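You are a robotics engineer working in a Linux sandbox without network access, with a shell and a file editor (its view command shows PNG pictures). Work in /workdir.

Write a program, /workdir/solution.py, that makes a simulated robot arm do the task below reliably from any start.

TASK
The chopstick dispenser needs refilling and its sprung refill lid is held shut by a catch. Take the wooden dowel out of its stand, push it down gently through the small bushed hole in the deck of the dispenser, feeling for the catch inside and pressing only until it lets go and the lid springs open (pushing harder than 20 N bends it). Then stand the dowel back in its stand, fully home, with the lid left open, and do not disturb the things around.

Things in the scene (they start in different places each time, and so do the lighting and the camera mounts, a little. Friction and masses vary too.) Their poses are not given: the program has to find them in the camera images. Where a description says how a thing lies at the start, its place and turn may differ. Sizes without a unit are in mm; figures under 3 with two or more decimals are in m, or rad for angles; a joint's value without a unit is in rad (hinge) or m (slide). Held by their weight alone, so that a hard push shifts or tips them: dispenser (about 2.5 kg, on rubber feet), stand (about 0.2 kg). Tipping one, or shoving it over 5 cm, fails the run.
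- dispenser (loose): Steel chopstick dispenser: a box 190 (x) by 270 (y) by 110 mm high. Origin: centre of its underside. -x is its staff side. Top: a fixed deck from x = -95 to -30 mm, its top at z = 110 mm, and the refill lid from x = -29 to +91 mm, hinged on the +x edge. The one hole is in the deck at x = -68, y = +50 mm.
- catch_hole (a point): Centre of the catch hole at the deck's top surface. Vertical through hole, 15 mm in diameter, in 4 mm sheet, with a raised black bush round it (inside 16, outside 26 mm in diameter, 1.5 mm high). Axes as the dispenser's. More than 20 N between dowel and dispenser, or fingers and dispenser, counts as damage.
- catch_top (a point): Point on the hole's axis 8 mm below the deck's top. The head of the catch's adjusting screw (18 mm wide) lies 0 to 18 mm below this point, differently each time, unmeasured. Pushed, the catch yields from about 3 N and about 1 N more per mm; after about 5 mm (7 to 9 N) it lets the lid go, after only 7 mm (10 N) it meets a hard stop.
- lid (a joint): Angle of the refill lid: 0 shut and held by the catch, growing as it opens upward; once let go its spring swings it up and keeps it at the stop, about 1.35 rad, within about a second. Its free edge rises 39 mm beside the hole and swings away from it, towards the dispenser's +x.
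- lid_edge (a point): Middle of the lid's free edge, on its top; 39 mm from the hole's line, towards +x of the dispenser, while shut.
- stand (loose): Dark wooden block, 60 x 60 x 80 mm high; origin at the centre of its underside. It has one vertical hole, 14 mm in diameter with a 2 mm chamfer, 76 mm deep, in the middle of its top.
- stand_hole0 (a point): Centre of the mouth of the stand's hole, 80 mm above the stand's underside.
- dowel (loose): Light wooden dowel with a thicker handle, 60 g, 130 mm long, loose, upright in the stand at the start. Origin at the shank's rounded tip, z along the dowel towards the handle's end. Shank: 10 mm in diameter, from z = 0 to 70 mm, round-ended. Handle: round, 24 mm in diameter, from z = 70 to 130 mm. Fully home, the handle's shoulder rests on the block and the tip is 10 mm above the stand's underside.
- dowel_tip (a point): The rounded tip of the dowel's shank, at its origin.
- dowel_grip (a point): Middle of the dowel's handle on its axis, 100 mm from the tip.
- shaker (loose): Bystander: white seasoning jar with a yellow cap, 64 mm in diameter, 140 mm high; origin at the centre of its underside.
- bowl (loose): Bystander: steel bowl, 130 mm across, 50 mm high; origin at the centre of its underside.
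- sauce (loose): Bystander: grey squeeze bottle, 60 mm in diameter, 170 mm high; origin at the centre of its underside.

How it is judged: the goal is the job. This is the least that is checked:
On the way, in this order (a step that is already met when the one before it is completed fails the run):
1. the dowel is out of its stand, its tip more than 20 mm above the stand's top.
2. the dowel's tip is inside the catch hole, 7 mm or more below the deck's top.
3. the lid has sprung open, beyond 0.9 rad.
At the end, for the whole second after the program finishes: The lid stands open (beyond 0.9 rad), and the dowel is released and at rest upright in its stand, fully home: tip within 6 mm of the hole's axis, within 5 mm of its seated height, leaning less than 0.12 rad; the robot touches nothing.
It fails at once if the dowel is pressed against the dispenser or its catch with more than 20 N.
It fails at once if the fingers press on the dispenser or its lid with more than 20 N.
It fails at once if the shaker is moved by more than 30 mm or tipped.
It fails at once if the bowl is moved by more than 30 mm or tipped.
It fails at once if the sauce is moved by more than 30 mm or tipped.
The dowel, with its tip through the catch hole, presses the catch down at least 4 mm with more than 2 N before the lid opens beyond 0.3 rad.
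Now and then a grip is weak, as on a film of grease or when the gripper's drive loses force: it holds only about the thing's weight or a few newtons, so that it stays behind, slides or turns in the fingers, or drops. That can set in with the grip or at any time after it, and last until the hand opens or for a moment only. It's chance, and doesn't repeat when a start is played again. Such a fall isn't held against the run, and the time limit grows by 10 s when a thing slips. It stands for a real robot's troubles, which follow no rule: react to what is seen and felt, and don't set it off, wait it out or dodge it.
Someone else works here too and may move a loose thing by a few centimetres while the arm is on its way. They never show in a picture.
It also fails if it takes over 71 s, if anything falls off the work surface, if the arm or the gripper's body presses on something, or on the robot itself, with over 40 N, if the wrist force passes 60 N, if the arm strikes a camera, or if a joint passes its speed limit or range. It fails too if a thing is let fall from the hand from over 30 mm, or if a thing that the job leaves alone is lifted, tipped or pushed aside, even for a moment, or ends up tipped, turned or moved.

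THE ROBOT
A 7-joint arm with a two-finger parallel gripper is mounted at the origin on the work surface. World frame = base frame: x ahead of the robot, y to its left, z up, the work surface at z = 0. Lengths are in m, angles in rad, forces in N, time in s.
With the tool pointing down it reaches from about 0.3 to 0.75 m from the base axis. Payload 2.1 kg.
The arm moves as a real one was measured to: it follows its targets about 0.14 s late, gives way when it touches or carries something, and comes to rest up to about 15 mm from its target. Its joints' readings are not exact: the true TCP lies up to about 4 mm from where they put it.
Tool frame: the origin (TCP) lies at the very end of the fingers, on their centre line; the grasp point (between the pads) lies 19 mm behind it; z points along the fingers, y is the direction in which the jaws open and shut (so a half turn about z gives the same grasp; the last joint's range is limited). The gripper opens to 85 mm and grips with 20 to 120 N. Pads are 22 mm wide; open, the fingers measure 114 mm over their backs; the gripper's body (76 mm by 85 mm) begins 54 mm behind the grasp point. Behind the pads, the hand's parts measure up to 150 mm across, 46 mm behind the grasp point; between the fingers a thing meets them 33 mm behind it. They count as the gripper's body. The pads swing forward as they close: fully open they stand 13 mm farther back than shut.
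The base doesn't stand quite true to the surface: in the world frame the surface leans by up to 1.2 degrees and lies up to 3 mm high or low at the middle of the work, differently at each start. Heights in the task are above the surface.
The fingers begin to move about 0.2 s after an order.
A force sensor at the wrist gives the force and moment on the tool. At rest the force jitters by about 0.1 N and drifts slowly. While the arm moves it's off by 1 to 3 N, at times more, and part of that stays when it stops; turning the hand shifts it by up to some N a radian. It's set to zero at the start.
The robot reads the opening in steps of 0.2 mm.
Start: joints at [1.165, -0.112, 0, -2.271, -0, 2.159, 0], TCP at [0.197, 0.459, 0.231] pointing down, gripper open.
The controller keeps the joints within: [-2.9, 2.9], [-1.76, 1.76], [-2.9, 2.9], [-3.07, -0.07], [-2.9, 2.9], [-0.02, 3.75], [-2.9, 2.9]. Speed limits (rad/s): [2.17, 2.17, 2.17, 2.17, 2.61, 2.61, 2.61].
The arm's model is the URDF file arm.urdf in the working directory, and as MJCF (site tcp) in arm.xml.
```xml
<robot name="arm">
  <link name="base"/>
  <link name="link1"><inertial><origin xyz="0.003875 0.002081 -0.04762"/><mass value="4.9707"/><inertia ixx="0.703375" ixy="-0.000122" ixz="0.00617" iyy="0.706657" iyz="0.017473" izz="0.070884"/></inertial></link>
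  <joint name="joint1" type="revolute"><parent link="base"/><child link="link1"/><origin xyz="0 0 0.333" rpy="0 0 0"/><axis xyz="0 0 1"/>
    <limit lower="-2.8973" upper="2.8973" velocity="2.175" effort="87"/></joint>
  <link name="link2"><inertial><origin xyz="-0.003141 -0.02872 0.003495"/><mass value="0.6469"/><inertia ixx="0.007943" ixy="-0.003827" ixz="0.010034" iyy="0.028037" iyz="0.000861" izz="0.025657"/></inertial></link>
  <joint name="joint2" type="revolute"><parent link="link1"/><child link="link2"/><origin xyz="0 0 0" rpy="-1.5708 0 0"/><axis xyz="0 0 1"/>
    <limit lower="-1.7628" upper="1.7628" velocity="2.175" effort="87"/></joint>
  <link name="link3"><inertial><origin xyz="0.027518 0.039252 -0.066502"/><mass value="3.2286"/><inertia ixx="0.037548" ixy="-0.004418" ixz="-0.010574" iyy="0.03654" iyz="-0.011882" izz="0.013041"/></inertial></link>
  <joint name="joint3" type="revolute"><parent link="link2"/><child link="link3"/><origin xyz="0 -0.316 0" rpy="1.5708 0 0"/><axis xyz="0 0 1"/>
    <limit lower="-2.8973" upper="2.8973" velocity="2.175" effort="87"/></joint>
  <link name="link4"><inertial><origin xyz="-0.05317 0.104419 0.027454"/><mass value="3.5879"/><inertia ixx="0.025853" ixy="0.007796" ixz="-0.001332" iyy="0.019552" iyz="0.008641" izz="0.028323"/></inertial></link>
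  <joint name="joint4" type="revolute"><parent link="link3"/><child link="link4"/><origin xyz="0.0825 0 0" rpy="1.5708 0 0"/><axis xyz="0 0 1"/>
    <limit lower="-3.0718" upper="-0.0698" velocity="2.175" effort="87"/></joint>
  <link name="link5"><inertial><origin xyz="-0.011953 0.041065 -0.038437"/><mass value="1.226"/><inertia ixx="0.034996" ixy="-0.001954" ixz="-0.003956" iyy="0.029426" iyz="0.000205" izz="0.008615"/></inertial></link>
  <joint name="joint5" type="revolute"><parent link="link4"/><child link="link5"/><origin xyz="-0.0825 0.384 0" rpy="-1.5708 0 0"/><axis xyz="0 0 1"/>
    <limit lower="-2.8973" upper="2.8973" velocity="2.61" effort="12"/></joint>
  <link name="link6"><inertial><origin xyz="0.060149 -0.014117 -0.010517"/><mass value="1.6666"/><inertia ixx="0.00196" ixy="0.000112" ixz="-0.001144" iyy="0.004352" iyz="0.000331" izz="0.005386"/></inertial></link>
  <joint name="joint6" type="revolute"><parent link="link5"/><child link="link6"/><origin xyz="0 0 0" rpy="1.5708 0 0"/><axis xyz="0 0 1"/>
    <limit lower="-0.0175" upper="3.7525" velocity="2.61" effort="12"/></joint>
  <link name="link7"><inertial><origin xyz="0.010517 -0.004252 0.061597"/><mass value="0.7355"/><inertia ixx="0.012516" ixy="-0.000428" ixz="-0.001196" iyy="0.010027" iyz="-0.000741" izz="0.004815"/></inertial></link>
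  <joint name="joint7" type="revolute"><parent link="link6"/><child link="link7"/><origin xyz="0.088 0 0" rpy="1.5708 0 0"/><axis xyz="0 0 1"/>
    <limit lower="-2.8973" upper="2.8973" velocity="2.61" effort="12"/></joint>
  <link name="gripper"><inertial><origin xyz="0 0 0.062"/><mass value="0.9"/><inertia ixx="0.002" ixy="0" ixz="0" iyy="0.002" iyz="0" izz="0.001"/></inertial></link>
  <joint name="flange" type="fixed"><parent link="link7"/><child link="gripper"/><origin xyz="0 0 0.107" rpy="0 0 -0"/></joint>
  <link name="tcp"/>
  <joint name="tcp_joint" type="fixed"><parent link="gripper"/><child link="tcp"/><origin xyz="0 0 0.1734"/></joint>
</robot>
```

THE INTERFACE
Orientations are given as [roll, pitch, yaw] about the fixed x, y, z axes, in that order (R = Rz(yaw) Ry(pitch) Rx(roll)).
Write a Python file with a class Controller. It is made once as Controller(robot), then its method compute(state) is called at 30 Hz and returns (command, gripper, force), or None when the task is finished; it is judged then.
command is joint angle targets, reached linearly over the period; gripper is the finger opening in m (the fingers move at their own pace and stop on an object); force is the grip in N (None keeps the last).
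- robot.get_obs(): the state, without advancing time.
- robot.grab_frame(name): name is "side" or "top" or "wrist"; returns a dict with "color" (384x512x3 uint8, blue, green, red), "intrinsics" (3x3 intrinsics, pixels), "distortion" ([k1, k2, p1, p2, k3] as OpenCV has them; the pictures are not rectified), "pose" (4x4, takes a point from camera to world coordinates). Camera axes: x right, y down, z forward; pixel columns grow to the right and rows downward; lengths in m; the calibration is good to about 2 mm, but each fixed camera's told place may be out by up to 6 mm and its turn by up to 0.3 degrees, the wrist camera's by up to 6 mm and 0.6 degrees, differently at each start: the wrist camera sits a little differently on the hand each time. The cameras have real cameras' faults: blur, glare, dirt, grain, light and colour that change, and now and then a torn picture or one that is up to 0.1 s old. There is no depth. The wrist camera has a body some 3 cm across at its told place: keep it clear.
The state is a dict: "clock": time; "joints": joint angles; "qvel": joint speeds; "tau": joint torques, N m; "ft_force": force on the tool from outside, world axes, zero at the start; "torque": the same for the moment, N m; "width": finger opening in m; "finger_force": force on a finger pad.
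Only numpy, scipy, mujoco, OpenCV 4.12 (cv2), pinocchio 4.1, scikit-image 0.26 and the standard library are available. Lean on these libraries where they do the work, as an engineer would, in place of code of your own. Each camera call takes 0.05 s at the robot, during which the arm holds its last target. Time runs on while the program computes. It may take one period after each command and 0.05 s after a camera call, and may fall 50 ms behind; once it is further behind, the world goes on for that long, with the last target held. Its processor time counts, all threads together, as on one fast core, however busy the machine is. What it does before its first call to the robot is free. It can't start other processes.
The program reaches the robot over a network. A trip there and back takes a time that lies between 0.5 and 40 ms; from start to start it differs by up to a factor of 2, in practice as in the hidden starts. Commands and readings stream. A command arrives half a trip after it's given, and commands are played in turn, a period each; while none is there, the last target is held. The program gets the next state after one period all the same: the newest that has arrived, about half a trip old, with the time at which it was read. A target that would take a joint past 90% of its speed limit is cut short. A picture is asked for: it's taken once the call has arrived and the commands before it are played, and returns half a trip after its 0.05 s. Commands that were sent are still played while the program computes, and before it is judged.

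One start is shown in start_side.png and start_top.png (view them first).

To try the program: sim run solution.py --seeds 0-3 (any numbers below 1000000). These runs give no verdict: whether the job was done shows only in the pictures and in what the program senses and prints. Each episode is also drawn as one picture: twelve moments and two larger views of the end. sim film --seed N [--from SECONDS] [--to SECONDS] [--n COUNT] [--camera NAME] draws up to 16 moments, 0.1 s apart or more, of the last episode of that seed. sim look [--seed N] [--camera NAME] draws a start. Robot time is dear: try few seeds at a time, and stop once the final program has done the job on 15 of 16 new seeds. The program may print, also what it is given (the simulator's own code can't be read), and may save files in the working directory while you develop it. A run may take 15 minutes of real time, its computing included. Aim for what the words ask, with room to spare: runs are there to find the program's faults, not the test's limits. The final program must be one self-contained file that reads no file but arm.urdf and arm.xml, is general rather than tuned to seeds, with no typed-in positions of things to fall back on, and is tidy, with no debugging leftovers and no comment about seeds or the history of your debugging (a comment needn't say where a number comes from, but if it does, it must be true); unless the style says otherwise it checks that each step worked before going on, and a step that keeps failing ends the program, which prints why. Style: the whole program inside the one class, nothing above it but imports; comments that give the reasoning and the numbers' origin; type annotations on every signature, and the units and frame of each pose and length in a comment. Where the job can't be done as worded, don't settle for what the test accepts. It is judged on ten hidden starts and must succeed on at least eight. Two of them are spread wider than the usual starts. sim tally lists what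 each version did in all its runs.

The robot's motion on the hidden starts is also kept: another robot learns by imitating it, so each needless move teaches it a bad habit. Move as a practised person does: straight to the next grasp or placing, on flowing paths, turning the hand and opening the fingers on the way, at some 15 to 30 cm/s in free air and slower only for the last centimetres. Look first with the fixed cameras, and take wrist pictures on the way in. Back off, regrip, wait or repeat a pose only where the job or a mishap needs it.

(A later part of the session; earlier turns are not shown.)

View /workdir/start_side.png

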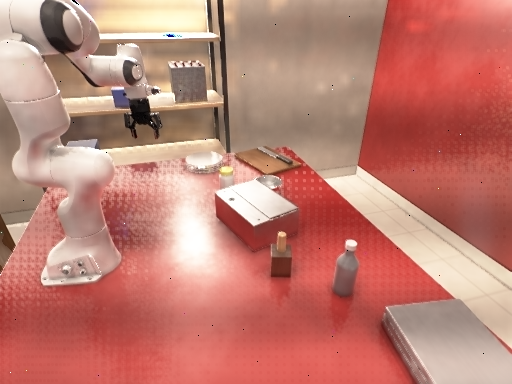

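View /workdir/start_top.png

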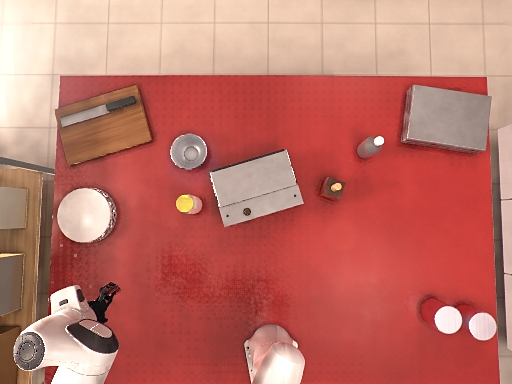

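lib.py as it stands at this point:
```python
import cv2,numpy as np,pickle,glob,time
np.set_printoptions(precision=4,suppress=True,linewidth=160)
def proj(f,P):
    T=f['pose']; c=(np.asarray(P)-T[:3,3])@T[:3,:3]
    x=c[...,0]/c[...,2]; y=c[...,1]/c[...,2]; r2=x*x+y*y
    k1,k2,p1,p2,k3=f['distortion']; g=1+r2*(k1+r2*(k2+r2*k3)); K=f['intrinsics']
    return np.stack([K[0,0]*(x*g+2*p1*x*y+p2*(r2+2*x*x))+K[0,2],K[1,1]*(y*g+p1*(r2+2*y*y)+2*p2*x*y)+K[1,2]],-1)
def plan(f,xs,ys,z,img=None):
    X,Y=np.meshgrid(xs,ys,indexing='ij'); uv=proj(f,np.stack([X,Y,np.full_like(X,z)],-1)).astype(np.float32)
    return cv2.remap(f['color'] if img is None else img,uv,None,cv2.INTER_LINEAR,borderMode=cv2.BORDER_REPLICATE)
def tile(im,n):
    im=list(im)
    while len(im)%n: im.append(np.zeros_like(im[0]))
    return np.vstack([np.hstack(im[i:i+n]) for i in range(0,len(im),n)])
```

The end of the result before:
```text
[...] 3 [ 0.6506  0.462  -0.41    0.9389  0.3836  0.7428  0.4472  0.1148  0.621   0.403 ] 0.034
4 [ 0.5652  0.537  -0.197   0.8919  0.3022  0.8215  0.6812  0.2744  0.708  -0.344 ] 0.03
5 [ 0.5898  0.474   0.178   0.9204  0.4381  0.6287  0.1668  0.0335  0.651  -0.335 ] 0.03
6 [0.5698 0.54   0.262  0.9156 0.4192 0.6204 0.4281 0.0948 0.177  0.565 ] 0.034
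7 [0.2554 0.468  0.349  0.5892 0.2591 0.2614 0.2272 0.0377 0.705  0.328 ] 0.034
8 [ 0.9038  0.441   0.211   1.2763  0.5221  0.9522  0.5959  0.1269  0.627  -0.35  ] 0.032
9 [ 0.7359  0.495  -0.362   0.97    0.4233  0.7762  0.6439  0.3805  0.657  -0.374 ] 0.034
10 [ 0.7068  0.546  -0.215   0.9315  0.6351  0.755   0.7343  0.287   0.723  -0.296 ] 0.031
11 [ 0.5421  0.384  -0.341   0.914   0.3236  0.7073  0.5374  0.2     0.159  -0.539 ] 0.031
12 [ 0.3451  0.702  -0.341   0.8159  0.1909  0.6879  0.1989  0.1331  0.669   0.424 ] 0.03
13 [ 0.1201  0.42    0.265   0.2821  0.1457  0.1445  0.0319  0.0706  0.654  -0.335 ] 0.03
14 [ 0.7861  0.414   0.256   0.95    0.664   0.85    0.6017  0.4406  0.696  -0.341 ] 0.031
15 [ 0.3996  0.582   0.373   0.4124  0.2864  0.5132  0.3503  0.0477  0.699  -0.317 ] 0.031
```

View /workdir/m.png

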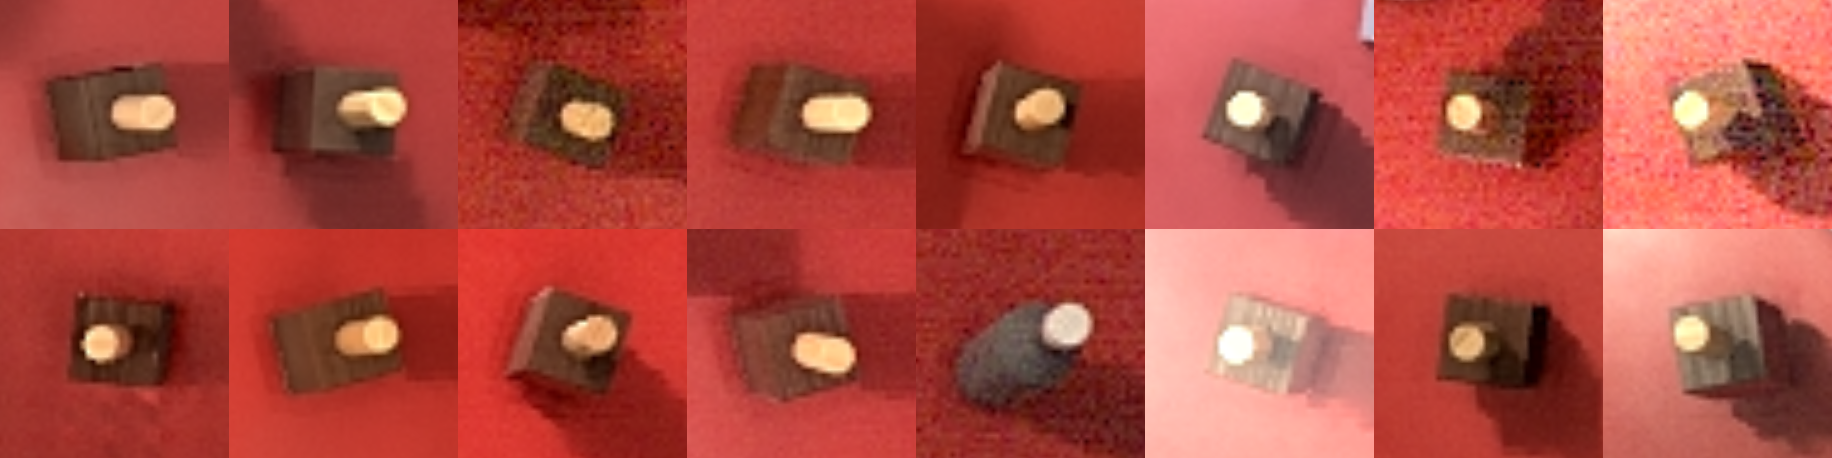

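```bash
cd /workdir; cat > probe1.py <<'E'
import numpy as np, pickle, mujoco
from scipy.spatial.transform import Rotation as Ro
class Controller:
    def __init__(s, robot):
        s.r=robot; s.m=mujoco.MjModel.from_xml_path('arm.xml'); s.d=mujoco.MjData(s.m); s.g=s.run(); s.log=[]; s.fr=[]
    def fk(s,q):
        s.d.qpos[:]=q; mujoco.mj_kinematics(s.m,s.d); mujoco.mj_comPos(s.m,s.d)
        J=np.zeros((6,7)); mujoco.mj_jacSite(s.m,s.d,J[:3],J[3:],0)
        return s.d.site_xpos[0].copy(), s.d.site_xmat[0].reshape(3,3).copy(), J
    def ik(s,p,yaw):
        R=Ro.from_euler('xyz',[np.pi,0,yaw]).as_matrix(); q=s.q.copy()
        for _ in range(4):
            pp,RR,J=s.fk(q); e=np.r_[p-pp,Ro.from_matrix(R@RR.T).as_rotvec()]
            A=np.vstack([J,[0,0,1,0,0,0,0]]); q+=np.linalg.solve(A,np.r_[e,-q[2]])
        return q
    def mv(s,p,yaw,T,pic=0,lin=False):
        p0,y0=s.p,s.y; n=int(T*30)
        for i in range(1,n+1):
            u=i/n
            if not lin:u=u**3*(10-15*u+6*u*u)
            s.p=p0+(np.array(p)-p0)*u; s.y=y0+(yaw-y0)*u; s.q=s.ik(s.p,s.y); yield
            if pic and i%pic==0: s.pic()
    def pic(s):
        a=s.r.get_obs(); f=s.r.grab_frame('wrist'); f['a']=a; f['b']=s.r.get_obs(); s.fr.append(f)
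    def run(s):
        s.q=s.st['joints'].copy(); s.p,R,_=s.fk(s.q); s.y=1.165; s.w=0.06
        yield from s.mv([.54,-.03,.26],-.32,2.5,10)
        yield from s.mv(s.p,s.y,.7); s.pic()
        yield from s.mv([.45,-.365,.24],-.32,2,10)
        yield from s.mv(s.p,s.y,.7); s.pic()
        yield from s.mv([.45,-.365,.17],-.32,1,10)
        yield from s.mv(s.p,s.y,.7); s.pic()
        for d in ([.02,0,0],[-.02,0,0],[0,.02,0],[0,-.02,0],[0,0,.02],[0,0,-.02]):
            yield from s.mv(s.p+d,s.y,1.3,0,True)
            yield from s.mv(s.p,s.y,.4); s.pic()
    def compute(s, st):
        s.st=st
        try: next(s.g)
        except StopIteration:
            pickle.dump((s.log,s.fr),open('d/p1.pkl','wb')); return None
        s.log.append(dict(st,cmd=s.q.copy(),pc=s.p.copy(),p=s.fk(st['joints'])[0],R=s.fk(st['joints'])[1]))
        return s.q,s.w,40
E
sim run probe1.py --seeds 0; python -c "import matplotlib" 
cat > t3.py <<'E'
from lib import *
L,F=pickle.load(open('d/p1.pkl','rb'))
for l in L[::5]: print(round(l['clock'],3),l['pc'],(1e3*(l['p']-l['pc'])).round(1),(1e3*(l['joints']-l['cmd'])).round(1),l['ft_force'].round(1))
cv2.imwrite('m.png',tile([f['color'] for f in F[4:20]],4))
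for f in F: print(f['a']['clock'],f['b']['clock'])
E
python t3.py
```

View /workdir/m.png

```text
seed 0: ran (20.73 s)
  peaks (forces smoothed over 0.04 s; joint_speed as a share of its limit): {'wrist_N': 2.47, 'joint_speed': 0.48}
seed 0 drawn, picture: /workdir/pics/film_17_0.png
1 run
0.0 [0.1972 0.4591 0.231 ] [-0.  0. -0.] [ 0.   0.5  0.   0.8  0.  -1.  -0. ] [0. 0. 0.]
0.158 [0.1988 0.4569 0.2312] [-1.5  2.2 -0.1] [ 4.6  4.8 -0.   5.2  0.  -1.1 -2.1] [-0.1  0.1  0. ]
0.325 [0.2058 0.4469 0.2318] [-8.  11.5 -1.3] [ 24.2  24.   -0.1  23.8  -0.   -1.7 -11.3] [-0.5  0.3  0.4]
0.558 [0.2208 0.4255 0.233 ] [-14.4  25.8  -5.5] [ 51.   62.4  -1.3  55.6   0.   -1.7 -28.5] [-0.9  1.3 -0.6]
0.725 [0.2444 0.3918 0.235 ] [-22.8  44.4  -9.5] [ 90.1 104.   -2.6  88.4   0.    1.1 -39.2] [-1.4 -0.2 -0.4]
0.95 [0.2761 0.3466 0.2377] [-24.7  53.9  -9.8] [118.1 112.1  -6.3  90.4  -0.    8.7 -45.5] [-0.3 -0.3 -0.9]
1.117 [0.314  0.2924 0.2409] [-33.7  69.2 -10.1] [168.4 108.2  -7.3  80.5   0.   17.3 -38.6] [-0.   1.4 -0. ]
1.35 [0.3558 0.2329 0.2444] [-31.3  63.8  -8.5] [171.8  60.5 -12.   35.1   0.   19.1 -39.9] [ 1.1  1.1 -1.9]
1.517 [0.3984 0.172  0.248 ] [-39.5  72.7  -8.8] [201.5  14.2 -12.1  -9.8   0.   20.6 -37.6] [ 3.6  0.7 -0.5]
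1.75 [0.439  0.1141 0.2515] [-37.2  54.2 -10.2] [153.9 -45.4 -13.  -71.5   0.   27.2 -54. ] [ 3.5 -1.3 -0.8]
1.917 [0.4747 0.0632 0.2545] [-44.6  55.2  -5.8] [ 148.  -106.6  -13.  -126.5    0.    36.1  -61.7] [ 5.3 -3.4  0.9]
2.142 [0.5033 0.0224 0.2569] [-35.6  36.   -2.5] [  92.  -111.5  -13.  -130.6    0.    41.2  -71.5] [ 3.4 -3.6  0.5]
2.308 [ 0.5235 -0.0064  0.2586] [-30.9  31.2  -3.3] [  75.1 -101.8  -13.  -127.5    0.    46.1  -62.8] [ 4.5 -4.1  1.5]
2.542 [ 0.5351 -0.023   0.2596] [-16.4  13.3  -5.2] [ 37.1 -55.  -13.1 -81.2  -0.   39.9 -50. ] [ 3.7 -6.3  0.2]
2.708 [ 0.5395 -0.0293  0.26  ] [-9.8  6.6 -5.3] [ 24.3 -33.4 -13.  -56.4   0.   34.4 -35.3] [ 4.9 -5.8 -0.6]
2.942 [ 0.54 -0.03  0.26] [-3.1 -0.7 -4.6] [ 11.4 -12.2 -13.1 -29.    0.   26.6 -24.1] [ 5.3 -6.1 -0.1]
3.108 [ 0.54 -0.03  0.26] [-2.3 -0.8 -4.2] [ 11.2  -9.9 -13.  -25.3   0.   24.7 -20.6] [ 4.9 -5.9  0.1]
3.275 [ 0.54 -0.03  0.26] [-2.3 -0.8 -4.1] [ 11.2  -9.9 -13.1 -24.9  -0.   24.2 -19.8] [ 4.8 -6.1 -0. ]
3.442 [ 0.54 -0.03  0.26] [-2.3 -0.8 -4.1] [ 11.2  -9.9 -13.  -24.9   0.   24.2 -19.6] [ 4.8 -6.1  0. ]
3.608 [ 0.54 -0.03  0.26] [-2.3 -0.8 -4.1] [ 11.2  -9.9 -13.  -24.9   0.   24.2 -19.6] [ 4.7 -6.1 -0. ]
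3.842 [ 0.5395 -0.0317  0.2599] [-1.9  0.9 -4. ] [ 14.4  -8.9 -13.1 -23.5   0.   23.7 -16.4] [ 4.7 -6.2  0. ]
4.008 [ 0.5368 -0.0419  0.2593] [ 0.8 10.4 -3.4] [ 32.4  -3.4 -13.  -15.3   0.   20.8   2.8] [ 4.8 -5.4  0. ]
4.242 [ 0.5307 -0.0647  0.2579] [ 6.  23.4 -2.2] [ 57.4   6.6 -13.1   0.3   0.   14.3  45.6] [ 5.  -6.   0.4]
4.408 [ 0.5211 -0.1003  0.2558] [13.4 40.7 -0.2] [ 92.1  16.3 -13.1  17.2   0.    5.9  86. ] [ 4.2 -4.3  0.4]
4.642 [ 0.5088 -0.1461  0.2531] [16.5 41.9 -0.1] [ 96.8  17.6 -13.   20.3   0.   -1.7  94.9] [ 5.9 -5.7 -0.2]
4.808 [ 0.495  -0.1975  0.25  ] [19.6 56.3  0.6] [124.9   4.2 -13.    7.6   0.   -7.4 120.6] [ 5.  -6.4 -0.5]
5.042 [ 0.4812 -0.2489  0.2469] [11.5 45.7  2.6] [ 99.1 -23.6 -13.  -20.1   0.   -9.8  99. ] [ 4.6 -7.1 -0.6]
5.208 [ 0.4689 -0.2947  0.2442] [ 8.3 53.8  2.6] [106.5 -53.8 -13.  -57.4   0.   -2.9 103.7] [ 5.2 -7.2 -0.8]
5.442 [ 0.4593 -0.3303  0.2421] [-0.6 35.8  0.2] [ 65.8 -55.3 -13.1 -67.3   0.    5.3  66.1] [ 4.1 -6.7  0.2]
5.608 [ 0.4532 -0.3531  0.2407] [-0.6 31.4 -0.4] [ 57.  -51.8 -13.  -66.3   0.    9.4  55.5] [ 4.8 -5.9  0.3]
5.842 [ 0.4505 -0.3633  0.2401] [-3.7 12.6 -2.6] [ 26.4 -27.  -13.  -41.3   0.   11.7  26.3] [ 4.9 -7.3 -0.5]
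6.008 [ 0.45  -0.365  0.24 ] [-3.5  6.3 -3.5] [ 17.9 -15.3 -13.1 -28.9   0.   12.1  17.1] [ 4.8 -6.3  0.3]
6.242 [ 0.45  -0.365  0.24 ] [-2.7  4.  -3.4] [ 15.5 -10.4 -13.  -22.6   0.   12.1  14.3] [ 4.6 -6.2 -0. ]
6.408 [ 0.45  -0.365  0.24 ] [-2.6  3.9 -3.2] [ 15.5 -10.4 -13.  -22.2   0.   12.1  14.2] [ 4.7 -6.2 -0. ]
6.575 [ 0.45  -0.365  0.24 ] [-2.6  3.9 -3.2] [ 15.5 -10.4 -13.  -22.2   0.   12.1  14.2] [ 4.7 -6.2 -0.1]
6.742 [ 0.45  -0.365  0.24 ] [-2.6  3.9 -3.2] [ 15.6 -10.4 -13.  -22.2   0.   12.1  14.2] [ 4.7 -6.2 -0. ]
6.967 [ 0.45   -0.365   0.2387] [-2.6  3.9 -1.9] [ 15.5 -11.6 -13.  -20.2   0.    8.9  14.2] [ 4.7 -6.3 -0.1]
7.133 [ 0.45   -0.365   0.2286] [-2.7  4.   7.8] [ 15.6 -20.6 -13.   -6.    0.  -15.   14.2] [ 4.5 -6.1  0.6]
7.367 [ 0.45   -0.365   0.2094] [-2.   3.4 18.7] [ 15.5 -25.3 -13.   18.8   0.  -51.5  14.2] [ 4.9 -6.2  0.5]
7.533 [ 0.45   -0.365   0.1883] [-0.3  1.9 25.6] [ 15.5 -29.6 -13.   32.    0.  -68.2  14.2] [ 4.9 -5.9  0.5]
7.767 [ 0.45   -0.365   0.1741] [-0.3  1.9 11.1] [ 15.6 -10.9 -13.   19.1   0.  -41.4  14.2] [ 4.2 -6.  -0.4]
7.933 [ 0.45  -0.365  0.17 ] [-0.   1.6  3.5] [ 15.5   0.4 -13.   13.5  -0.  -25.4  14.2] [ 4.7 -5.5 -0. ]
8.158 [ 0.45  -0.365  0.17 ] [-0.1  1.6 -1.4] [ 15.5   7.3 -13.    9.2   0.  -14.7  14.2] [ 4.6 -6.3 -0. ]
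8.325 [ 0.45  -0.365  0.17 ] [ 0.1  1.5 -1.4] [ 15.5   7.3 -13.    9.3   0.  -14.   14.2] [ 4.8 -6.5  0.1]
8.492 [ 0.45  -0.365  0.17 ] [ 0.1  1.5 -1.4] [ 15.5   7.3 -13.    9.2   0.  -13.9  14.2] [ 4.8 -6.3  0.1]
8.658 [ 0.45  -0.365  0.17 ] [ 0.1  1.5 -1.3] [ 15.6   7.3 -13.    9.2   0.  -13.9  14.2] [ 4.7 -6.3  0. ]
8.892 [ 0.4515 -0.365   0.17  ] [-1.4  1.5 -1.3] [ 13.9   4.  -13.    4.7   0.  -12.6  12.5] [ 4.7 -6.3  0.1]
9.058 [ 0.4541 -0.365   0.17  ] [-3.7  1.7 -1.3] [ 11.1  -1.5 -12.3  -3.    0.   -9.9   9.8] [ 4.5 -6.5  0.1]
9.225 [ 0.4567 -0.365   0.17  ] [-5.4  2.5 -1.3] [  8.4  -6.9 -10.4 -10.8  -0.   -7.1   7. ] [ 4.6 -6.5 -0.1]
9.392 [ 0.4592 -0.365   0.17  ] [-7.   3.4 -1.2] [  5.6 -12.5  -8.4 -18.5   0.   -4.2   4.3] [ 4.5 -6.3  0.2]
9.558 [ 0.4618 -0.365   0.17  ] [-8.7  4.1 -1.1] [  2.9 -17.7  -6.5 -26.    0.   -1.4   1.6] [ 4.8 -6.3 -0.1]
9.725 [ 0.4644 -0.365   0.17  ] [-9.5  4.  -1. ] [  0.2 -20.6  -4.7 -29.8   0.    0.9  -1.1] [ 4.5 -6.4 -0.3]
9.892 [ 0.4669 -0.365   0.17  ] [-9.6  3.5 -1. ] [ -2.5 -20.9  -2.9 -30.9   0.    3.3  -3.8] [ 4.3 -6.4 -0. ]
10.058 [ 0.4695 -0.365   0.17  ] [-9.6  2.9 -1.3] [ -5.1 -20.4  -1.1 -31.4   0.    5.7  -6.4] [ 4.7 -5.9  0.1]
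10.225 [ 0.47  -0.365  0.17 ] [-7.5  2.3 -1.5] [ -4.2 -15.7  -0.4 -25.7   0.    6.2  -7. ] [ 4.3 -6.   0.2]
10.392 [ 0.47  -0.365  0.17 ] [-6.   2.1 -1.8] [ -3.1 -12.1  -0.4 -21.5   0.    6.2  -7. ] [ 4.8 -6.2 -0. ]
10.625 [ 0.469 -0.365  0.17 ] [-4.8  2.  -1.8] [ -2.   -9.2  -0.4 -17.5   0.    5.2  -5.9] [ 4.7 -6.3  0.1]
10.792 [ 0.4664 -0.365   0.17  ] [-2.2  1.9 -1.8] [ 0.7 -3.6 -0.4 -9.6  0.   2.8 -3.2] [ 4.6 -6.3  0. ]
10.958 [ 0.4638 -0.365   0.17  ] [ 0.3  1.9 -1.8] [ 3.4  2.  -0.4 -1.6  0.   0.4 -0.6] [ 4.7 -6.3  0. ]
11.125 [ 0.4613 -0.365   0.17  ] [ 2.9  1.9 -1.8] [ 6.   7.5 -0.4  6.2  0.  -1.9  2.1] [ 4.7 -6.3  0. ]
11.292 [ 0.4587 -0.365   0.17  ] [ 5.4  1.9 -1.8] [ 8.7 13.  -0.4 14.   0.  -4.2  4.8] [ 4.7 -6.3 -0. ]
11.458 [ 0.4562 -0.365   0.17  ] [ 7.2  1.4 -2.1] [10.  18.5 -0.4 21.1  0.  -6.5  7.6] [ 5.  -6.4 -0.1]
11.625 [ 0.4536 -0.365   0.17  ] [ 7.9  0.8 -3.2] [ 9.9 24.  -0.4 26.3  0.  -8.7 10.3] [ 4.6 -6.5  0.4]
11.792 [ 0.451 -0.365  0.17 ] [ 8.4  0.4 -4.5] [  9.9  29.4  -0.4  31.1   0.  -10.9  13.1] [ 4.7 -6.4 -0. ]
11.958 [ 0.45  -0.365  0.17 ] [ 7.5  0.  -5.7] [  8.5  31.6  -0.4  31.3   0.  -11.8  14.2] [ 5.2 -6.4 -0.2]
12.125 [ 0.45  -0.365  0.17 ] [ 6.4 -0.2 -6.4] [  7.1  31.6  -0.4  29.8   0.  -11.8  14.2] [ 4.9 -6.4 -0.1]
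12.292 [ 0.45   -0.3645  0.17  ] [ 6.3 -0.7 -6.5] [  6.3  32.5  -0.4  30.9   0.  -12.2  13.5] [ 4.8 -6.3 -0.1]
12.525 [ 0.45   -0.3619  0.17  ] [ 6.2 -3.2 -6.6] [  2.9  36.9  -0.4  36.8   0.  -13.9  10.1] [ 4.8 -6.1 -0. ]
12.692 [ 0.45   -0.3594  0.17  ] [ 5.5 -5.1 -7.1] [ -0.6  40.3  -0.4  40.5   0.  -15.7   6.6] [ 4.7 -6.5 -0.1]
12.858 [ 0.45   -0.3568  0.17  ] [ 4.2 -6.7 -7.2] [ -4.1  41.4  -0.4  41.7   0.  -17.    3.1] [ 4.7 -6.3 -0.1]
13.025 [ 0.45   -0.3542  0.17  ] [ 3.4 -7.8 -7.1] [ -6.8  41.1  -0.2  41.7   0.  -17.4  -0.4] [ 4.9 -6.8 -0.1]
13.192 [ 0.45   -0.3517  0.17  ] [ 3.2 -7.9 -6.9] [ -7.3  40.8  -0.1  41.4   0.  -17.5  -3.9] [ 4.8 -6.2  0.1]
13.358 [ 0.45   -0.3491  0.17  ] [ 3.3 -7.8 -6.9] [ -7.1  40.7  -0.1  41.2   0.  -17.4  -7.5] [ 4.9 -6.4 -0.1]
13.525 [ 0.45   -0.3465  0.17  ] [ 3.2 -7.9 -7. ] [ -7.4  40.7  -0.1  41.    0.  -17.3 -11.1] [ 4.5 -6.1 -0.1]
13.692 [ 0.45  -0.345  0.17 ] [ 3.1 -7.  -7. ] [ -6.4  39.1  -0.1  38.6   0.  -16.6 -13.2] [ 4.8 -6.2 -0. ]
13.858 [ 0.45  -0.345  0.17 ] [ 2.9 -5.1 -6.9] [ -4.   35.5  -0.1  33.8   0.  -15.3 -13.2] [ 4.6 -6.2 -0.1]
14.025 [ 0.45  -0.345  0.17 ] [ 2.7 -4.8 -6.8] [ -3.7  34.2  -0.1  32.3   0.  -14.9 -13.2] [ 4.7 -6.2 -0. ]
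14.258 [ 0.45   -0.3476  0.17  ] [ 2.7 -2.2 -6.8] [ -0.1  29.9  -0.1  26.3   0.  -13.1  -9.6] [ 4.7 -6.3 -0. ]
14.425 [ 0.45   -0.3501  0.17  ] [ 2.8  0.3 -6.7] [  3.4  25.6  -0.1  20.4   0.  -11.1  -6. ] [ 4.7 -6.2 -0. ]
14.592 [ 0.45   -0.3527  0.17  ] [ 2.9  2.7 -6.7] [ 7.  21.3 -0.1 14.4  0.  -8.9 -2.5] [ 4.7 -6.1 -0. ]
14.758 [ 0.45   -0.3553  0.17  ] [ 2.8  4.9 -6.6] [ 9.9 17.  -0.1  8.5  0.  -6.6  1. ] [ 4.7 -6.2  0.1]
14.925 [ 0.45   -0.3578  0.17  ] [ 1.9  6.  -6.6] [10.4 12.6 -0.1  2.4  0.  -4.4  4.5] [ 4.8 -6.5 -0.2]
15.092 [ 0.45   -0.3604  0.17  ] [ 0.7  6.8 -6.5] [10.2  8.3 -0.1 -3.7 -0.  -2.1  8. ] [ 4.5 -6.1  0.1]
15.258 [ 0.45   -0.3629  0.17  ] [-0.2  7.7 -6.3] [10.3  3.9 -0.1 -9.2  0.  -0.2 11.4] [ 4.6 -6.3 -0.1]
15.425 [ 0.45  -0.365  0.17 ] [-0.6  7.8 -5.4] [ 10.    0.4  -0.1 -12.1   0.    1.2  14.2] [ 5.  -6.2  0.1]
15.592 [ 0.45  -0.365  0.17 ] [-0.8  6.  -4.5] [  7.3   0.4  -0.1 -10.1   0.    1.2  14.2] [ 4.8 -6.6  0.1]
15.758 [ 0.45  -0.365  0.17 ] [-0.8  5.6 -4.3] [ 6.8  0.4 -0.1 -9.6 -0.   1.2 14.2] [ 5.  -6.2  0. ]
15.992 [ 0.45   -0.365   0.1721] [-0.8  5.6 -6.4] [  6.7   3.2  -0.1 -11.5   0.    5.9  14.2] [ 4.7 -6.3 -0. ]
16.158 [ 0.45   -0.365   0.1746] [-0.2  5.1 -8.1] [  6.7   6.7  -0.1 -12.1   0.   11.8  14.2] [ 4.7 -6.3 -0. ]
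16.325 [ 0.45   -0.365   0.1772] [ 1.1  4.1 -9.2] [  6.7  10.1  -0.1 -11.1  -0.   17.7  14.2] [ 4.9 -6.3  0.1]
16.492 [ 0.45   -0.365   0.1797] [  2.4   3.1 -10.2] [  6.7  13.5  -0.1 -10.    0.   23.6  14.2] [ 4.7 -6.2  0.1]
16.658 [ 0.45   -0.365   0.1823] [  3.6   2.1 -11.2] [ 6.7 16.9 -0.1 -9.1  0.  29.5 14.2] [ 4.6 -6.2  0.1]
16.825 [ 0.45   -0.365   0.1849] [  4.4   1.4 -12.2] [ 6.7 20.2 -0.1 -7.5 -0.  32.3 14.2] [ 4.8 -6.1  0.2]
16.992 [ 0.45   -0.365   0.1874] [  4.9   1.  -13. ] [ 6.7 23.3 -0.1 -5.3  0.  32.7 14.2] [ 4.8 -6.5  0. ]
17.158 [ 0.45  -0.365  0.19 ] [  5.2   0.8 -13.2] [ 6.7 24.5 -0.1 -4.2  0.  32.5 14.2] [ 4.6 -6.   0.3]
17.325 [ 0.45  -0.365  0.19 ] [  5.3   0.7 -10.7] [ 6.7 21.2 -0.1 -1.6  0.  26.9 14.2] [ 4.5 -6.2  0.1]
17.492 [ 0.45  -0.365  0.19 ] [ 5.3  0.7 -9.6] [ 6.7 19.4 -0.1 -1.2  0.  25.1 14.2] [ 4.7 -6.5 -0. ]
17.725 [ 0.45   -0.365   0.1885] [ 5.2  0.8 -8.1] [ 6.7 17.5 -0.1  0.4  0.  21.4 14.2] [ 4.6 -6.4 -0.1]
17.892 [ 0.45   -0.365   0.1859] [ 5.2  0.8 -5.5] [ 6.7 14.2 -0.1  3.1  0.  15.4 14.2] [ 4.6 -6.4 -0. ]
18.058 [ 0.45   -0.365   0.1833] [ 5.2  0.8 -2.9] [ 6.7 10.9 -0.1  5.7  0.   9.5 14.2] [ 4.7 -6.5 -0.2]
18.225 [ 0.45   -0.365   0.1808] [ 5.2  0.8 -0.4] [ 6.7  7.6 -0.1  8.3  0.   3.5 14.2] [ 4.7 -6.6  0. ]
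18.392 [ 0.45   -0.365   0.1782] [4.7 1.2 1.6] [ 6.7  4.2 -0.1  9.5  0.  -2.4 14.2] [ 4.8 -6.4  0.4]
18.558 [ 0.45   -0.365   0.1756] [3.6 2.1 2.6] [ 6.7  0.7 -0.1  8.6  0.  -8.3 14.2] [ 4.3 -6.3  0.6]
18.725 [ 0.45   -0.365   0.1731] [2.4 3.  3.3] [  6.7  -1.8  -0.1   8.1   0.  -14.2  14.2] [ 4.7 -6.2  0.1]
18.892 [ 0.45   -0.365   0.1705] [1.5 3.7 3.6] [  6.7  -2.5  -0.1   9.    0.  -20.   14.2] [ 4.9 -6.3  0.1]
19.058 [ 0.45  -0.365  0.17 ] [1.4 3.9 1.7] [  6.7   0.6  -0.1   8.2   0.  -17.9  14.2] [ 4.6 -6.5  0.1]
19.225 [ 0.45  -0.365  0.17 ] [1.3 3.9 0.3] [  6.7   3.   -0.1   7.8   0.  -15.8  14.2] [ 4.7 -6.2  0.2]
0.325 0.3917
0.725 0.7833
1.1167 1.1833
1.5167 1.5833
1.9167 1.975
2.3083 2.375
2.7083 2.775
3.6417 3.7083
4.0417 4.1083
4.4417 4.5083
4.8417 4.9083
5.2417 5.3083
5.6417 5.7083
6.0417 6.1083
6.8083 6.8667
7.2 7.2667
7.6 7.6667
8.0 8.0583
8.7583 8.825
10.525 10.5917
12.2917 12.3583
14.0583 14.125
15.825 15.8917
17.5917 17.6583
19.3583 19.425
Traceback (most recent call last):
  File "<string>", line 1, in <module>
    import matplotlib
ModuleNotFoundError: No module named 'matplotlib'
```

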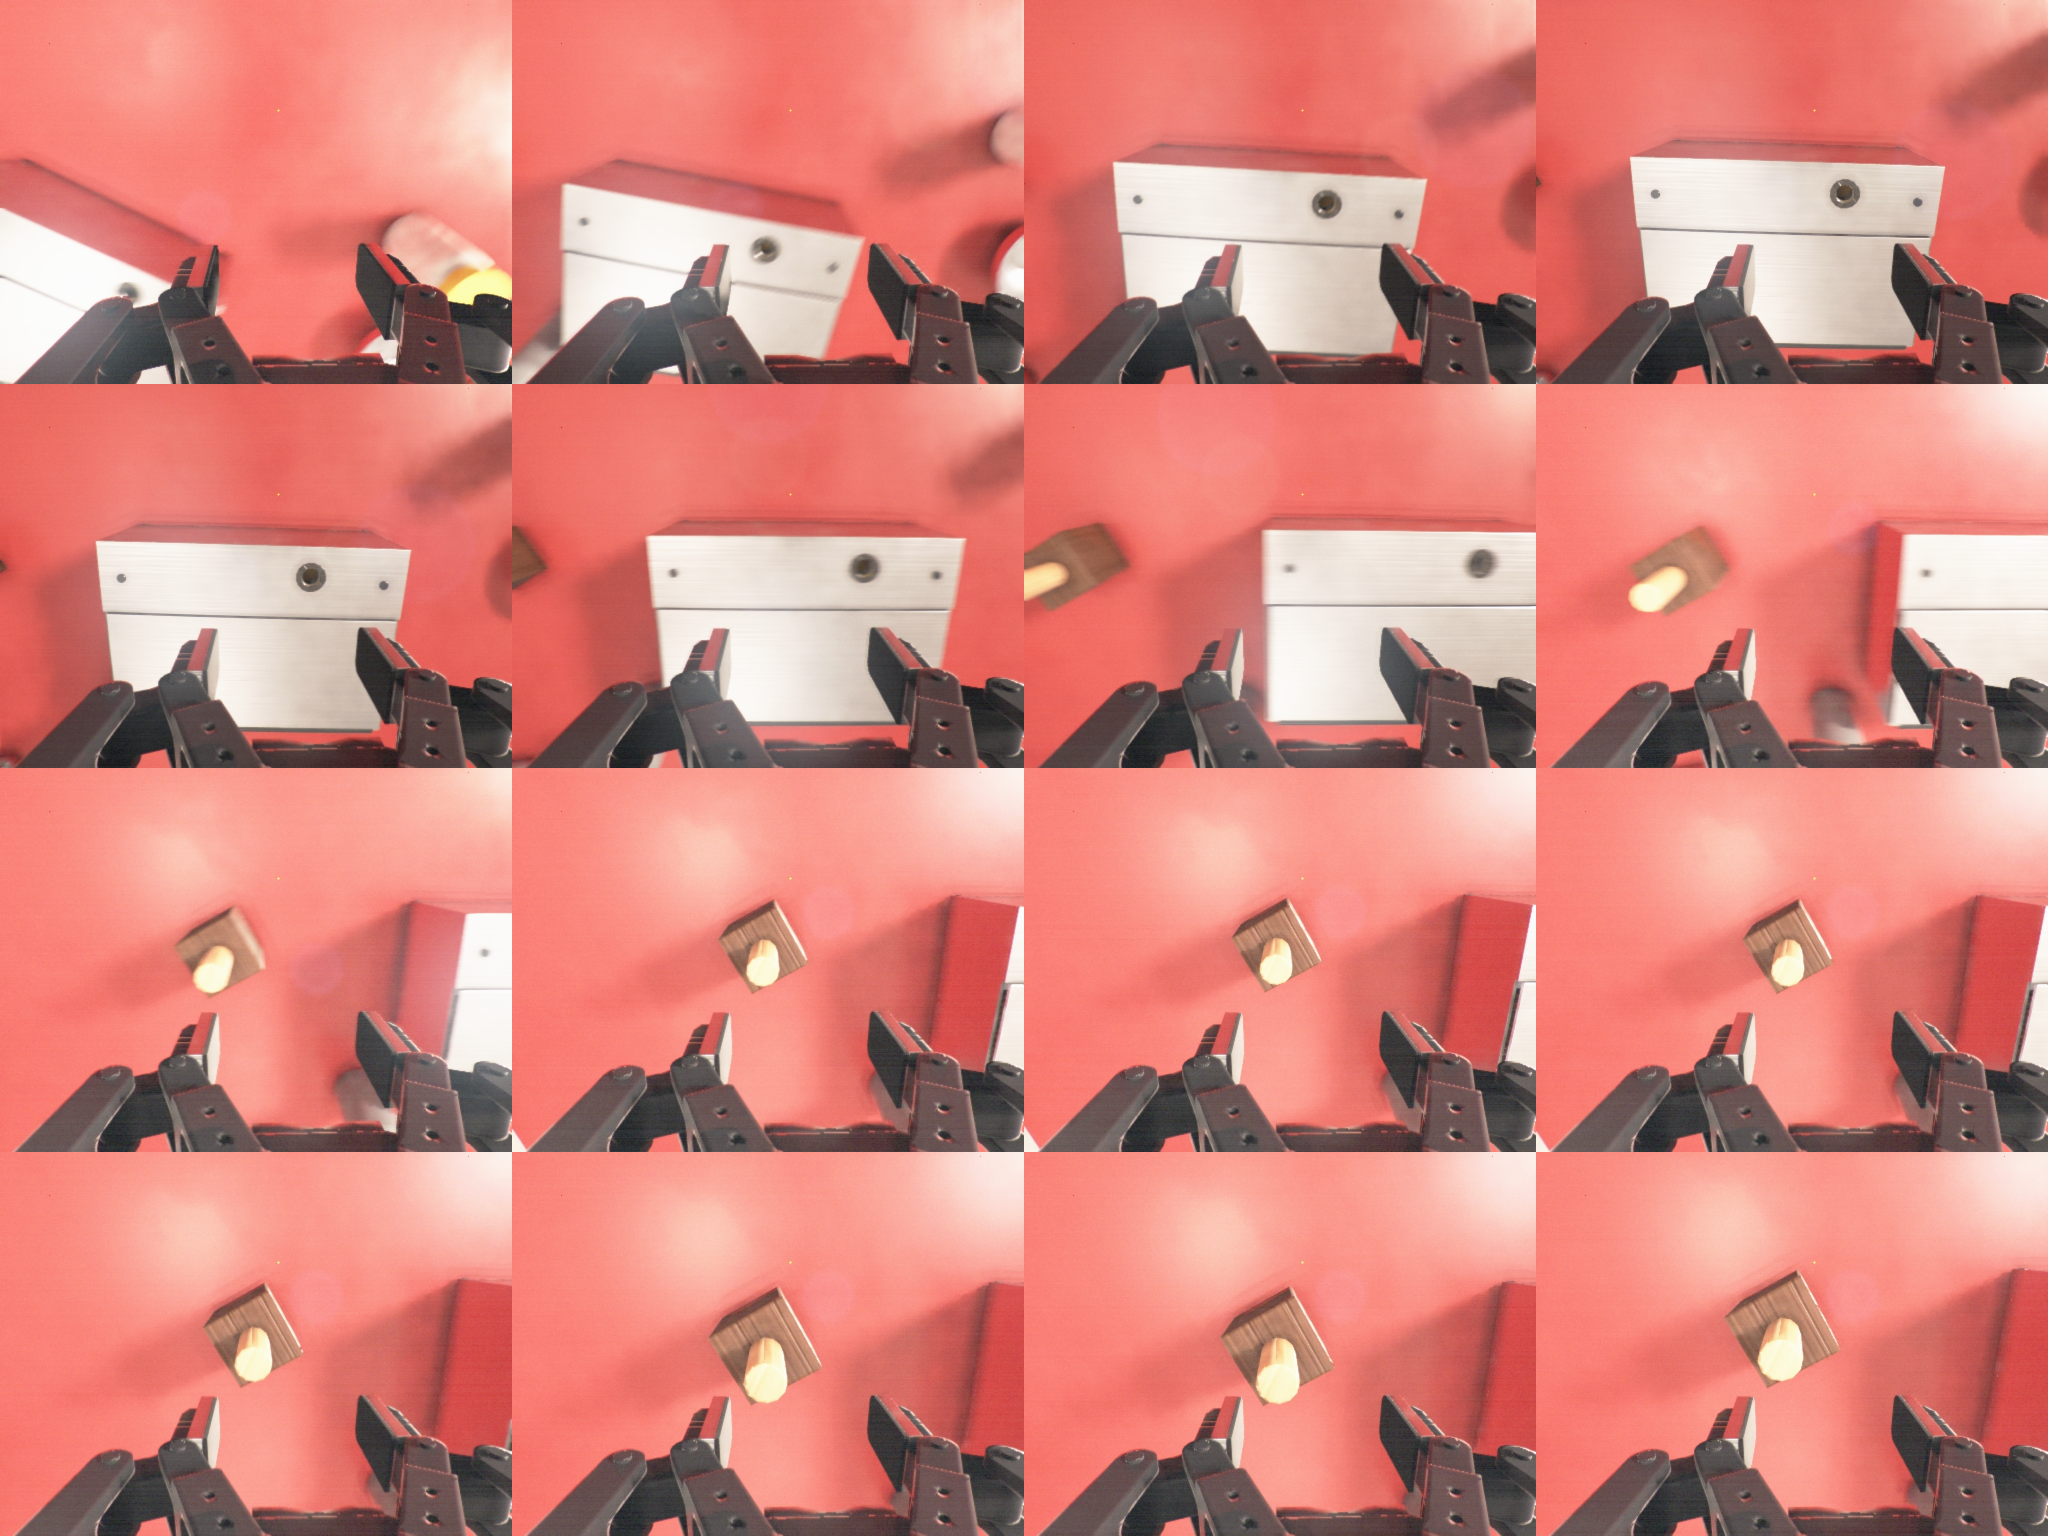

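```bash
cd /workdir; cat > t4.py <<'E'
from lib import *
import mujoco
from scipy.optimize import least_squares
L,F=pickle.load(open('d/p1.pkl','rb'))
m=mujoco.MjModel.from_xml_path('arm.xml'); d=mujoco.MjData(m)
t=np.array([l['clock'] for l in L]); q=np.array([l['joints'] for l in L]); v=np.array([l['qvel'] for l in L]); tau=np.array([l['tau'] for l in L]); c=np.array([l['cmd'] for l in L])
G=[];Js=[]
for i in range(len(t)):
    d.qpos[:]=q[i]; d.qvel[:]=v[i]; mujoco.mj_forward(m,d); G.append(d.qfrc_bias.copy()); J=np.zeros((6,7)); mujoco.mj_jac(m,d,J[:3],J[3:],d.xpos[-1],m.nbody-1); Js.append(J)
G=np.array(G);Js=np.array(Js)
for i in range(225,len(t),8): print(round(t[i],2),(tau-G)[i].round(2),(1e3*(c-q)[i]).round(1),(v[i]*1e3).round(0))
# command timeline
tk=np.r_[np.ravel(np.c_[t,t+1/30])]; ck=np.stack([np.vstack([c[:1],c[:-1]]),c],1).reshape(-1,7); tk=np.maximum.accumulate(tk)+np.arange(len(tk))*1e-9
def res(x):
    cc=np.stack([np.interp(t-x[18],tk,ck[:,j]) for j in range(7)],1); e=cc-q
    kx=np.repeat(x[14:16],3); kd=np.repeat(x[16:18],3)
    p=x[:7]*e-x[7:14]*v+np.einsum('nij,ni->nj',Js,kx*np.einsum('nij,nj->ni',Js,e)-kd*np.einsum('nij,nj->ni',Js,v))+x[19:26]
    return (p-(tau-G)).ravel()
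x=least_squares(res,np.r_[40,30,50,25,35,25,10,4,6,5,5,3,2,1,400,15,37,2,0.02,np.zeros(7)],loss='soft_l1',f_scale=.2).x
print(x,res(x).reshape(-1,7).std(0),(tau-G).std(0))
E
python t4.py
```

```text
8.66 [-1.14 -0.53  0.22  0.17 -0.1   0.54 -0.37] [-15.6  -7.3  13.   -9.2  -0.   13.9 -14.2] [-0. -1. -0. -0.  0.  1. -0.]
8.99 [-0.85 -0.36  0.39  0.48 -0.07  0.55 -0.36] [-12.2  -0.7  12.8  -0.1  -0.   11.1 -10.9] [ 0. -0.  4. -1. -0.  3. -0.]
9.26 [-0.61 -0.05  0.26  1.09 -0.04  0.55 -0.25] [-7.8  8.  10.  12.3 -0.   6.5 -6.5] [-0.  1. 12.  2. -0.  2.  0.]
9.52 [-0.27  0.24  0.26  1.69 -0.01  0.54 -0.16] [-3.5 16.8  6.9 24.7 -0.   1.9 -2.1] [-1.  3. 10.  6. -0. -0. -1.]
9.79 [ 0.03  0.27  0.27  1.59  0.01  0.4  -0.1 ] [ 0.8 20.9  4.  30.4 -0.  -1.9  2.2] [ 0. 30. 11. 40.  0.  0.  0.]
10.06 [0.33 0.14 0.28 1.59 0.06 0.29 0.01] [ 5.1 20.4  1.1 31.4 -0.  -5.7  6.4] [ 2. 37.  9. 45. -1. -0.  0.]
10.32 [0.18 0.02 0.15 1.56 0.06 0.2  0.07] [ 3.3 13.1  0.4 22.6  0.  -6.2  7. ] [ 6. 19. -1. 21.  1.  0.  0.]
10.66 [0.16 0.05 0.16 1.54 0.07 0.2  0.05] [ 1.4  8.   0.4 15.9 -0.  -4.7  5.4] [-0. -0.  0. -0.  1. -0.  0.]
10.92 [-0.6  -0.22 -0.43  0.87  0.04  0.17  0.01] [-2.8 -0.9  0.4  3.2 -0.  -0.9  1.1] [-0.  1.  0.  0.  0. -1. -0.]
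11.19 [-1.36 -0.51 -1.01  0.19 -0.    0.11 -0.06] [-7.2 -9.7  0.4 -9.3 -0.   2.8 -3.2] [ 0. -1.  0. -1. -0. -0.  0.]
11.46 [-1.57 -0.98 -1.17 -0.2  -0.04  0.15 -0.14] [-10.  -18.5   0.4 -21.1  -0.    6.5  -7.6] [-15.  -0.   1. -10.  -0.  -1.  -0.]
11.72 [-1.44 -1.85 -1.06 -0.12 -0.09  0.32 -0.26] [ -9.9 -27.3   0.4 -29.2  -0.   10.  -12. ] [-16.  -0.  -0. -18.  -0.  -0.  -1.]
11.99 [-1.36 -2.56 -0.96 -0.01 -0.13  0.46 -0.35] [ -8.1 -31.6   0.4 -30.9  -0.   11.8 -14.2] [-12.  -0.   1. -14.  -1.  -1.  -0.]
12.26 [-1.39 -2.53 -0.98 -0.07 -0.11  0.43 -0.35] [ -7.  -31.6   0.4 -29.7  -0.   11.8 -14.2] [-0.  0.  1. -0.  1. -1. -0.]
12.59 [-0.68 -2.85 -0.44 -0.19 -0.1   0.48 -0.28] [ -1.5 -38.5   0.4 -38.6  -0.   14.6  -8.7] [ -1.  -4.  -1. -13.   1.  -0.  -0.]
12.86 [ 0.32 -2.85  0.3  -0.12 -0.06  0.55 -0.24] [  4.1 -41.4   0.4 -41.7  -0.   17.   -3.1] [ -0. -26.   1. -34.  -0.   6.   0.]
13.12 [ 0.37 -2.76  0.33 -0.12 -0.    0.55 -0.1 ] [  7.3 -40.9   0.1 -41.5  -0.   17.5   2.5] [ 21. -28.   0. -38.  -1.  10.   0.]
13.39 [ 0.27 -2.74  0.21 -0.12  0.07  0.54  0.05] [  7.1 -40.7   0.1 -41.1  -0.   17.3   8.2] [ 20. -25.  -0. -35.   0.  10.  -0.]
13.66 [ 0.34 -2.75  0.23 -0.12  0.12  0.54  0.18] [  7.  -39.9   0.  -39.7   0.   16.9  13.2] [ 19. -25.   1. -35.  -0.   9.  -1.]
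13.92 [ 0.17 -2.65  0.1  -0.09  0.12  0.54  0.21] [  3.7 -34.7   0.1 -32.9  -0.   15.1  13.2] [  2.  -9.   1. -11.  -0.   3.   0.]
14.26 [-0.13 -2.62 -0.14  0.04  0.1   0.55  0.16] [  0.1 -29.9   0.1 -26.3  -0.   13.1   9.6] [-0.  0. -1.  1. -1.  2. -0.]
14.52 [-1.13 -2.35 -0.89  0.52  0.06  0.55  0.11] [ -5.6 -23.1   0.1 -16.8  -0.    9.7   3.9] [ 0.  0. -0. -0.  0.  3.  1.]
14.79 [-1.61 -2.1  -1.27  1.    0.02  0.56  0.04] [-10.1 -16.1   0.1  -7.2  -0.    6.2  -1.7] [-15.  -0.   0.  -0.   0.   3.  -0.]
15.06 [-1.42 -1.85 -1.11  1.5  -0.05  0.55 -0.15] [-10.2  -9.2   0.1   2.4  -0.    2.6  -7.3] [-23.  -1.  -0.  -1.   0.   2.   0.]
15.32 [-1.44 -1.37 -1.09  1.63 -0.09  0.49 -0.26] [-10.4  -2.1   0.1  11.   -0.   -0.5 -12.8] [-18.  -0.  -0.  11.   1.  -0.  -0.]
15.59 [-1.25 -0.9  -0.92  1.51 -0.12  0.37 -0.35] [ -7.3  -0.4   0.1  10.1  -0.   -1.2 -14.2] [-9.  1.  0.  7.  1.  0.  0.]
15.92 [-1.34 -0.94 -1.    1.55 -0.11  0.4  -0.33] [ -6.7  -1.8   0.1  10.6  -0.   -3.5 -14.2] [ 0. -1. -0. -0.  0.  0. -0.]
16.19 [-1.33 -1.52 -0.99  1.65 -0.11  0.11 -0.32] [ -6.7  -7.4   0.1  12.    0.  -13.  -14.2] [ 1. -0.  0. 20.  0.  1.  0.]
16.46 [-1.35 -1.95 -1.    1.57 -0.12 -0.22 -0.33] [ -6.7 -12.9   0.1  10.2  -0.  -22.5 -14.2] [-0.  1.  1. 22. -0. -0. -0.]
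16.73 [-1.35 -2.46 -0.99  1.62 -0.1  -0.46 -0.33] [ -6.7 -18.3   0.1   8.7   0.  -31.2 -14.2] [  0.  -1.  -1.  25.   0. -19.   0.]
16.99 [-1.36 -2.88 -1.01  1.59 -0.11 -0.44 -0.35] [ -6.7 -23.3   0.1   5.3  -0.  -32.7 -14.2] [  0.  -5.   0.  27.  -1. -35.   0.]
17.26 [-1.36 -2.69 -1.    1.53 -0.1  -0.43 -0.34] [ -6.7 -22.6   0.1   2.4  -0.  -28.8 -14.2] [  0. -21.  -0.  16.   1. -35.  -0.]
17.52 [-1.35 -2.57 -0.99  1.5  -0.1  -0.44 -0.34] [ -6.7 -19.4   0.1   1.2  -0.  -25.1 -14.2] [-0.  1. -1.  0. -0. -0. -0.]
17.86 [-1.36 -1.92 -1.01  0.98 -0.13 -0.39 -0.33] [ -6.7 -14.9   0.1  -2.6  -0.  -16.6 -14.2] [ 0. -0.  0. -0. -0. -0.  0.]
18.12 [-1.35 -0.8  -0.99  0.15 -0.12 -0.32 -0.34] [ -6.7  -9.6   0.1  -6.8  -0.   -7.1 -14.2] [ 1.  1. -1.  1.  1. -0. -0.]
18.39 [-1.35 -0.01 -1.   -0.18 -0.12 -0.08 -0.33] [ -6.7  -4.2   0.1  -9.5  -0.    2.4 -14.2] [ -1.  -0.  -1. -16.   0.  -0.  -1.]
18.66 [-1.36  0.27 -1.   -0.11 -0.12  0.28 -0.33] [ -6.7   1.    0.1  -8.1  -0.   11.8 -14.2] [  1.   7.  -1. -17.   0.  -0.  -0.]
18.92 [-1.35  0.21 -0.99 -0.11 -0.11  0.56 -0.32] [ -6.7   2.4   0.1  -9.3  -0.   20.9 -14.2] [ 0. 22.  0. -7. -0. 14. -1.]
19.19 [-1.35 -0.12 -0.99  0.05 -0.11  0.56 -0.34] [ -6.7  -2.8   0.   -7.8  -0.   16.  -14.2] [-0.  9.  0.  0. -0.  7. -0.]
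[ 41.8917  29.633   47.5524  24.0126 -53.547   25.4978   9.9322   6.2427   6.0922   9.7838   5.7387  -0.1047   2.6819   1.1229 402.7352  14.1176  42.7523
   2.0567   0.0272  -0.2739   0.1756  -0.211    0.1167   0.001    0.0292  -0.0751] [0.2305 0.0947 0.1671 0.0733 0.015  0.0208 0.0378] [0.9198 1.219  0.8071 0.8087 0.0937 0.3862 0.2804]
```

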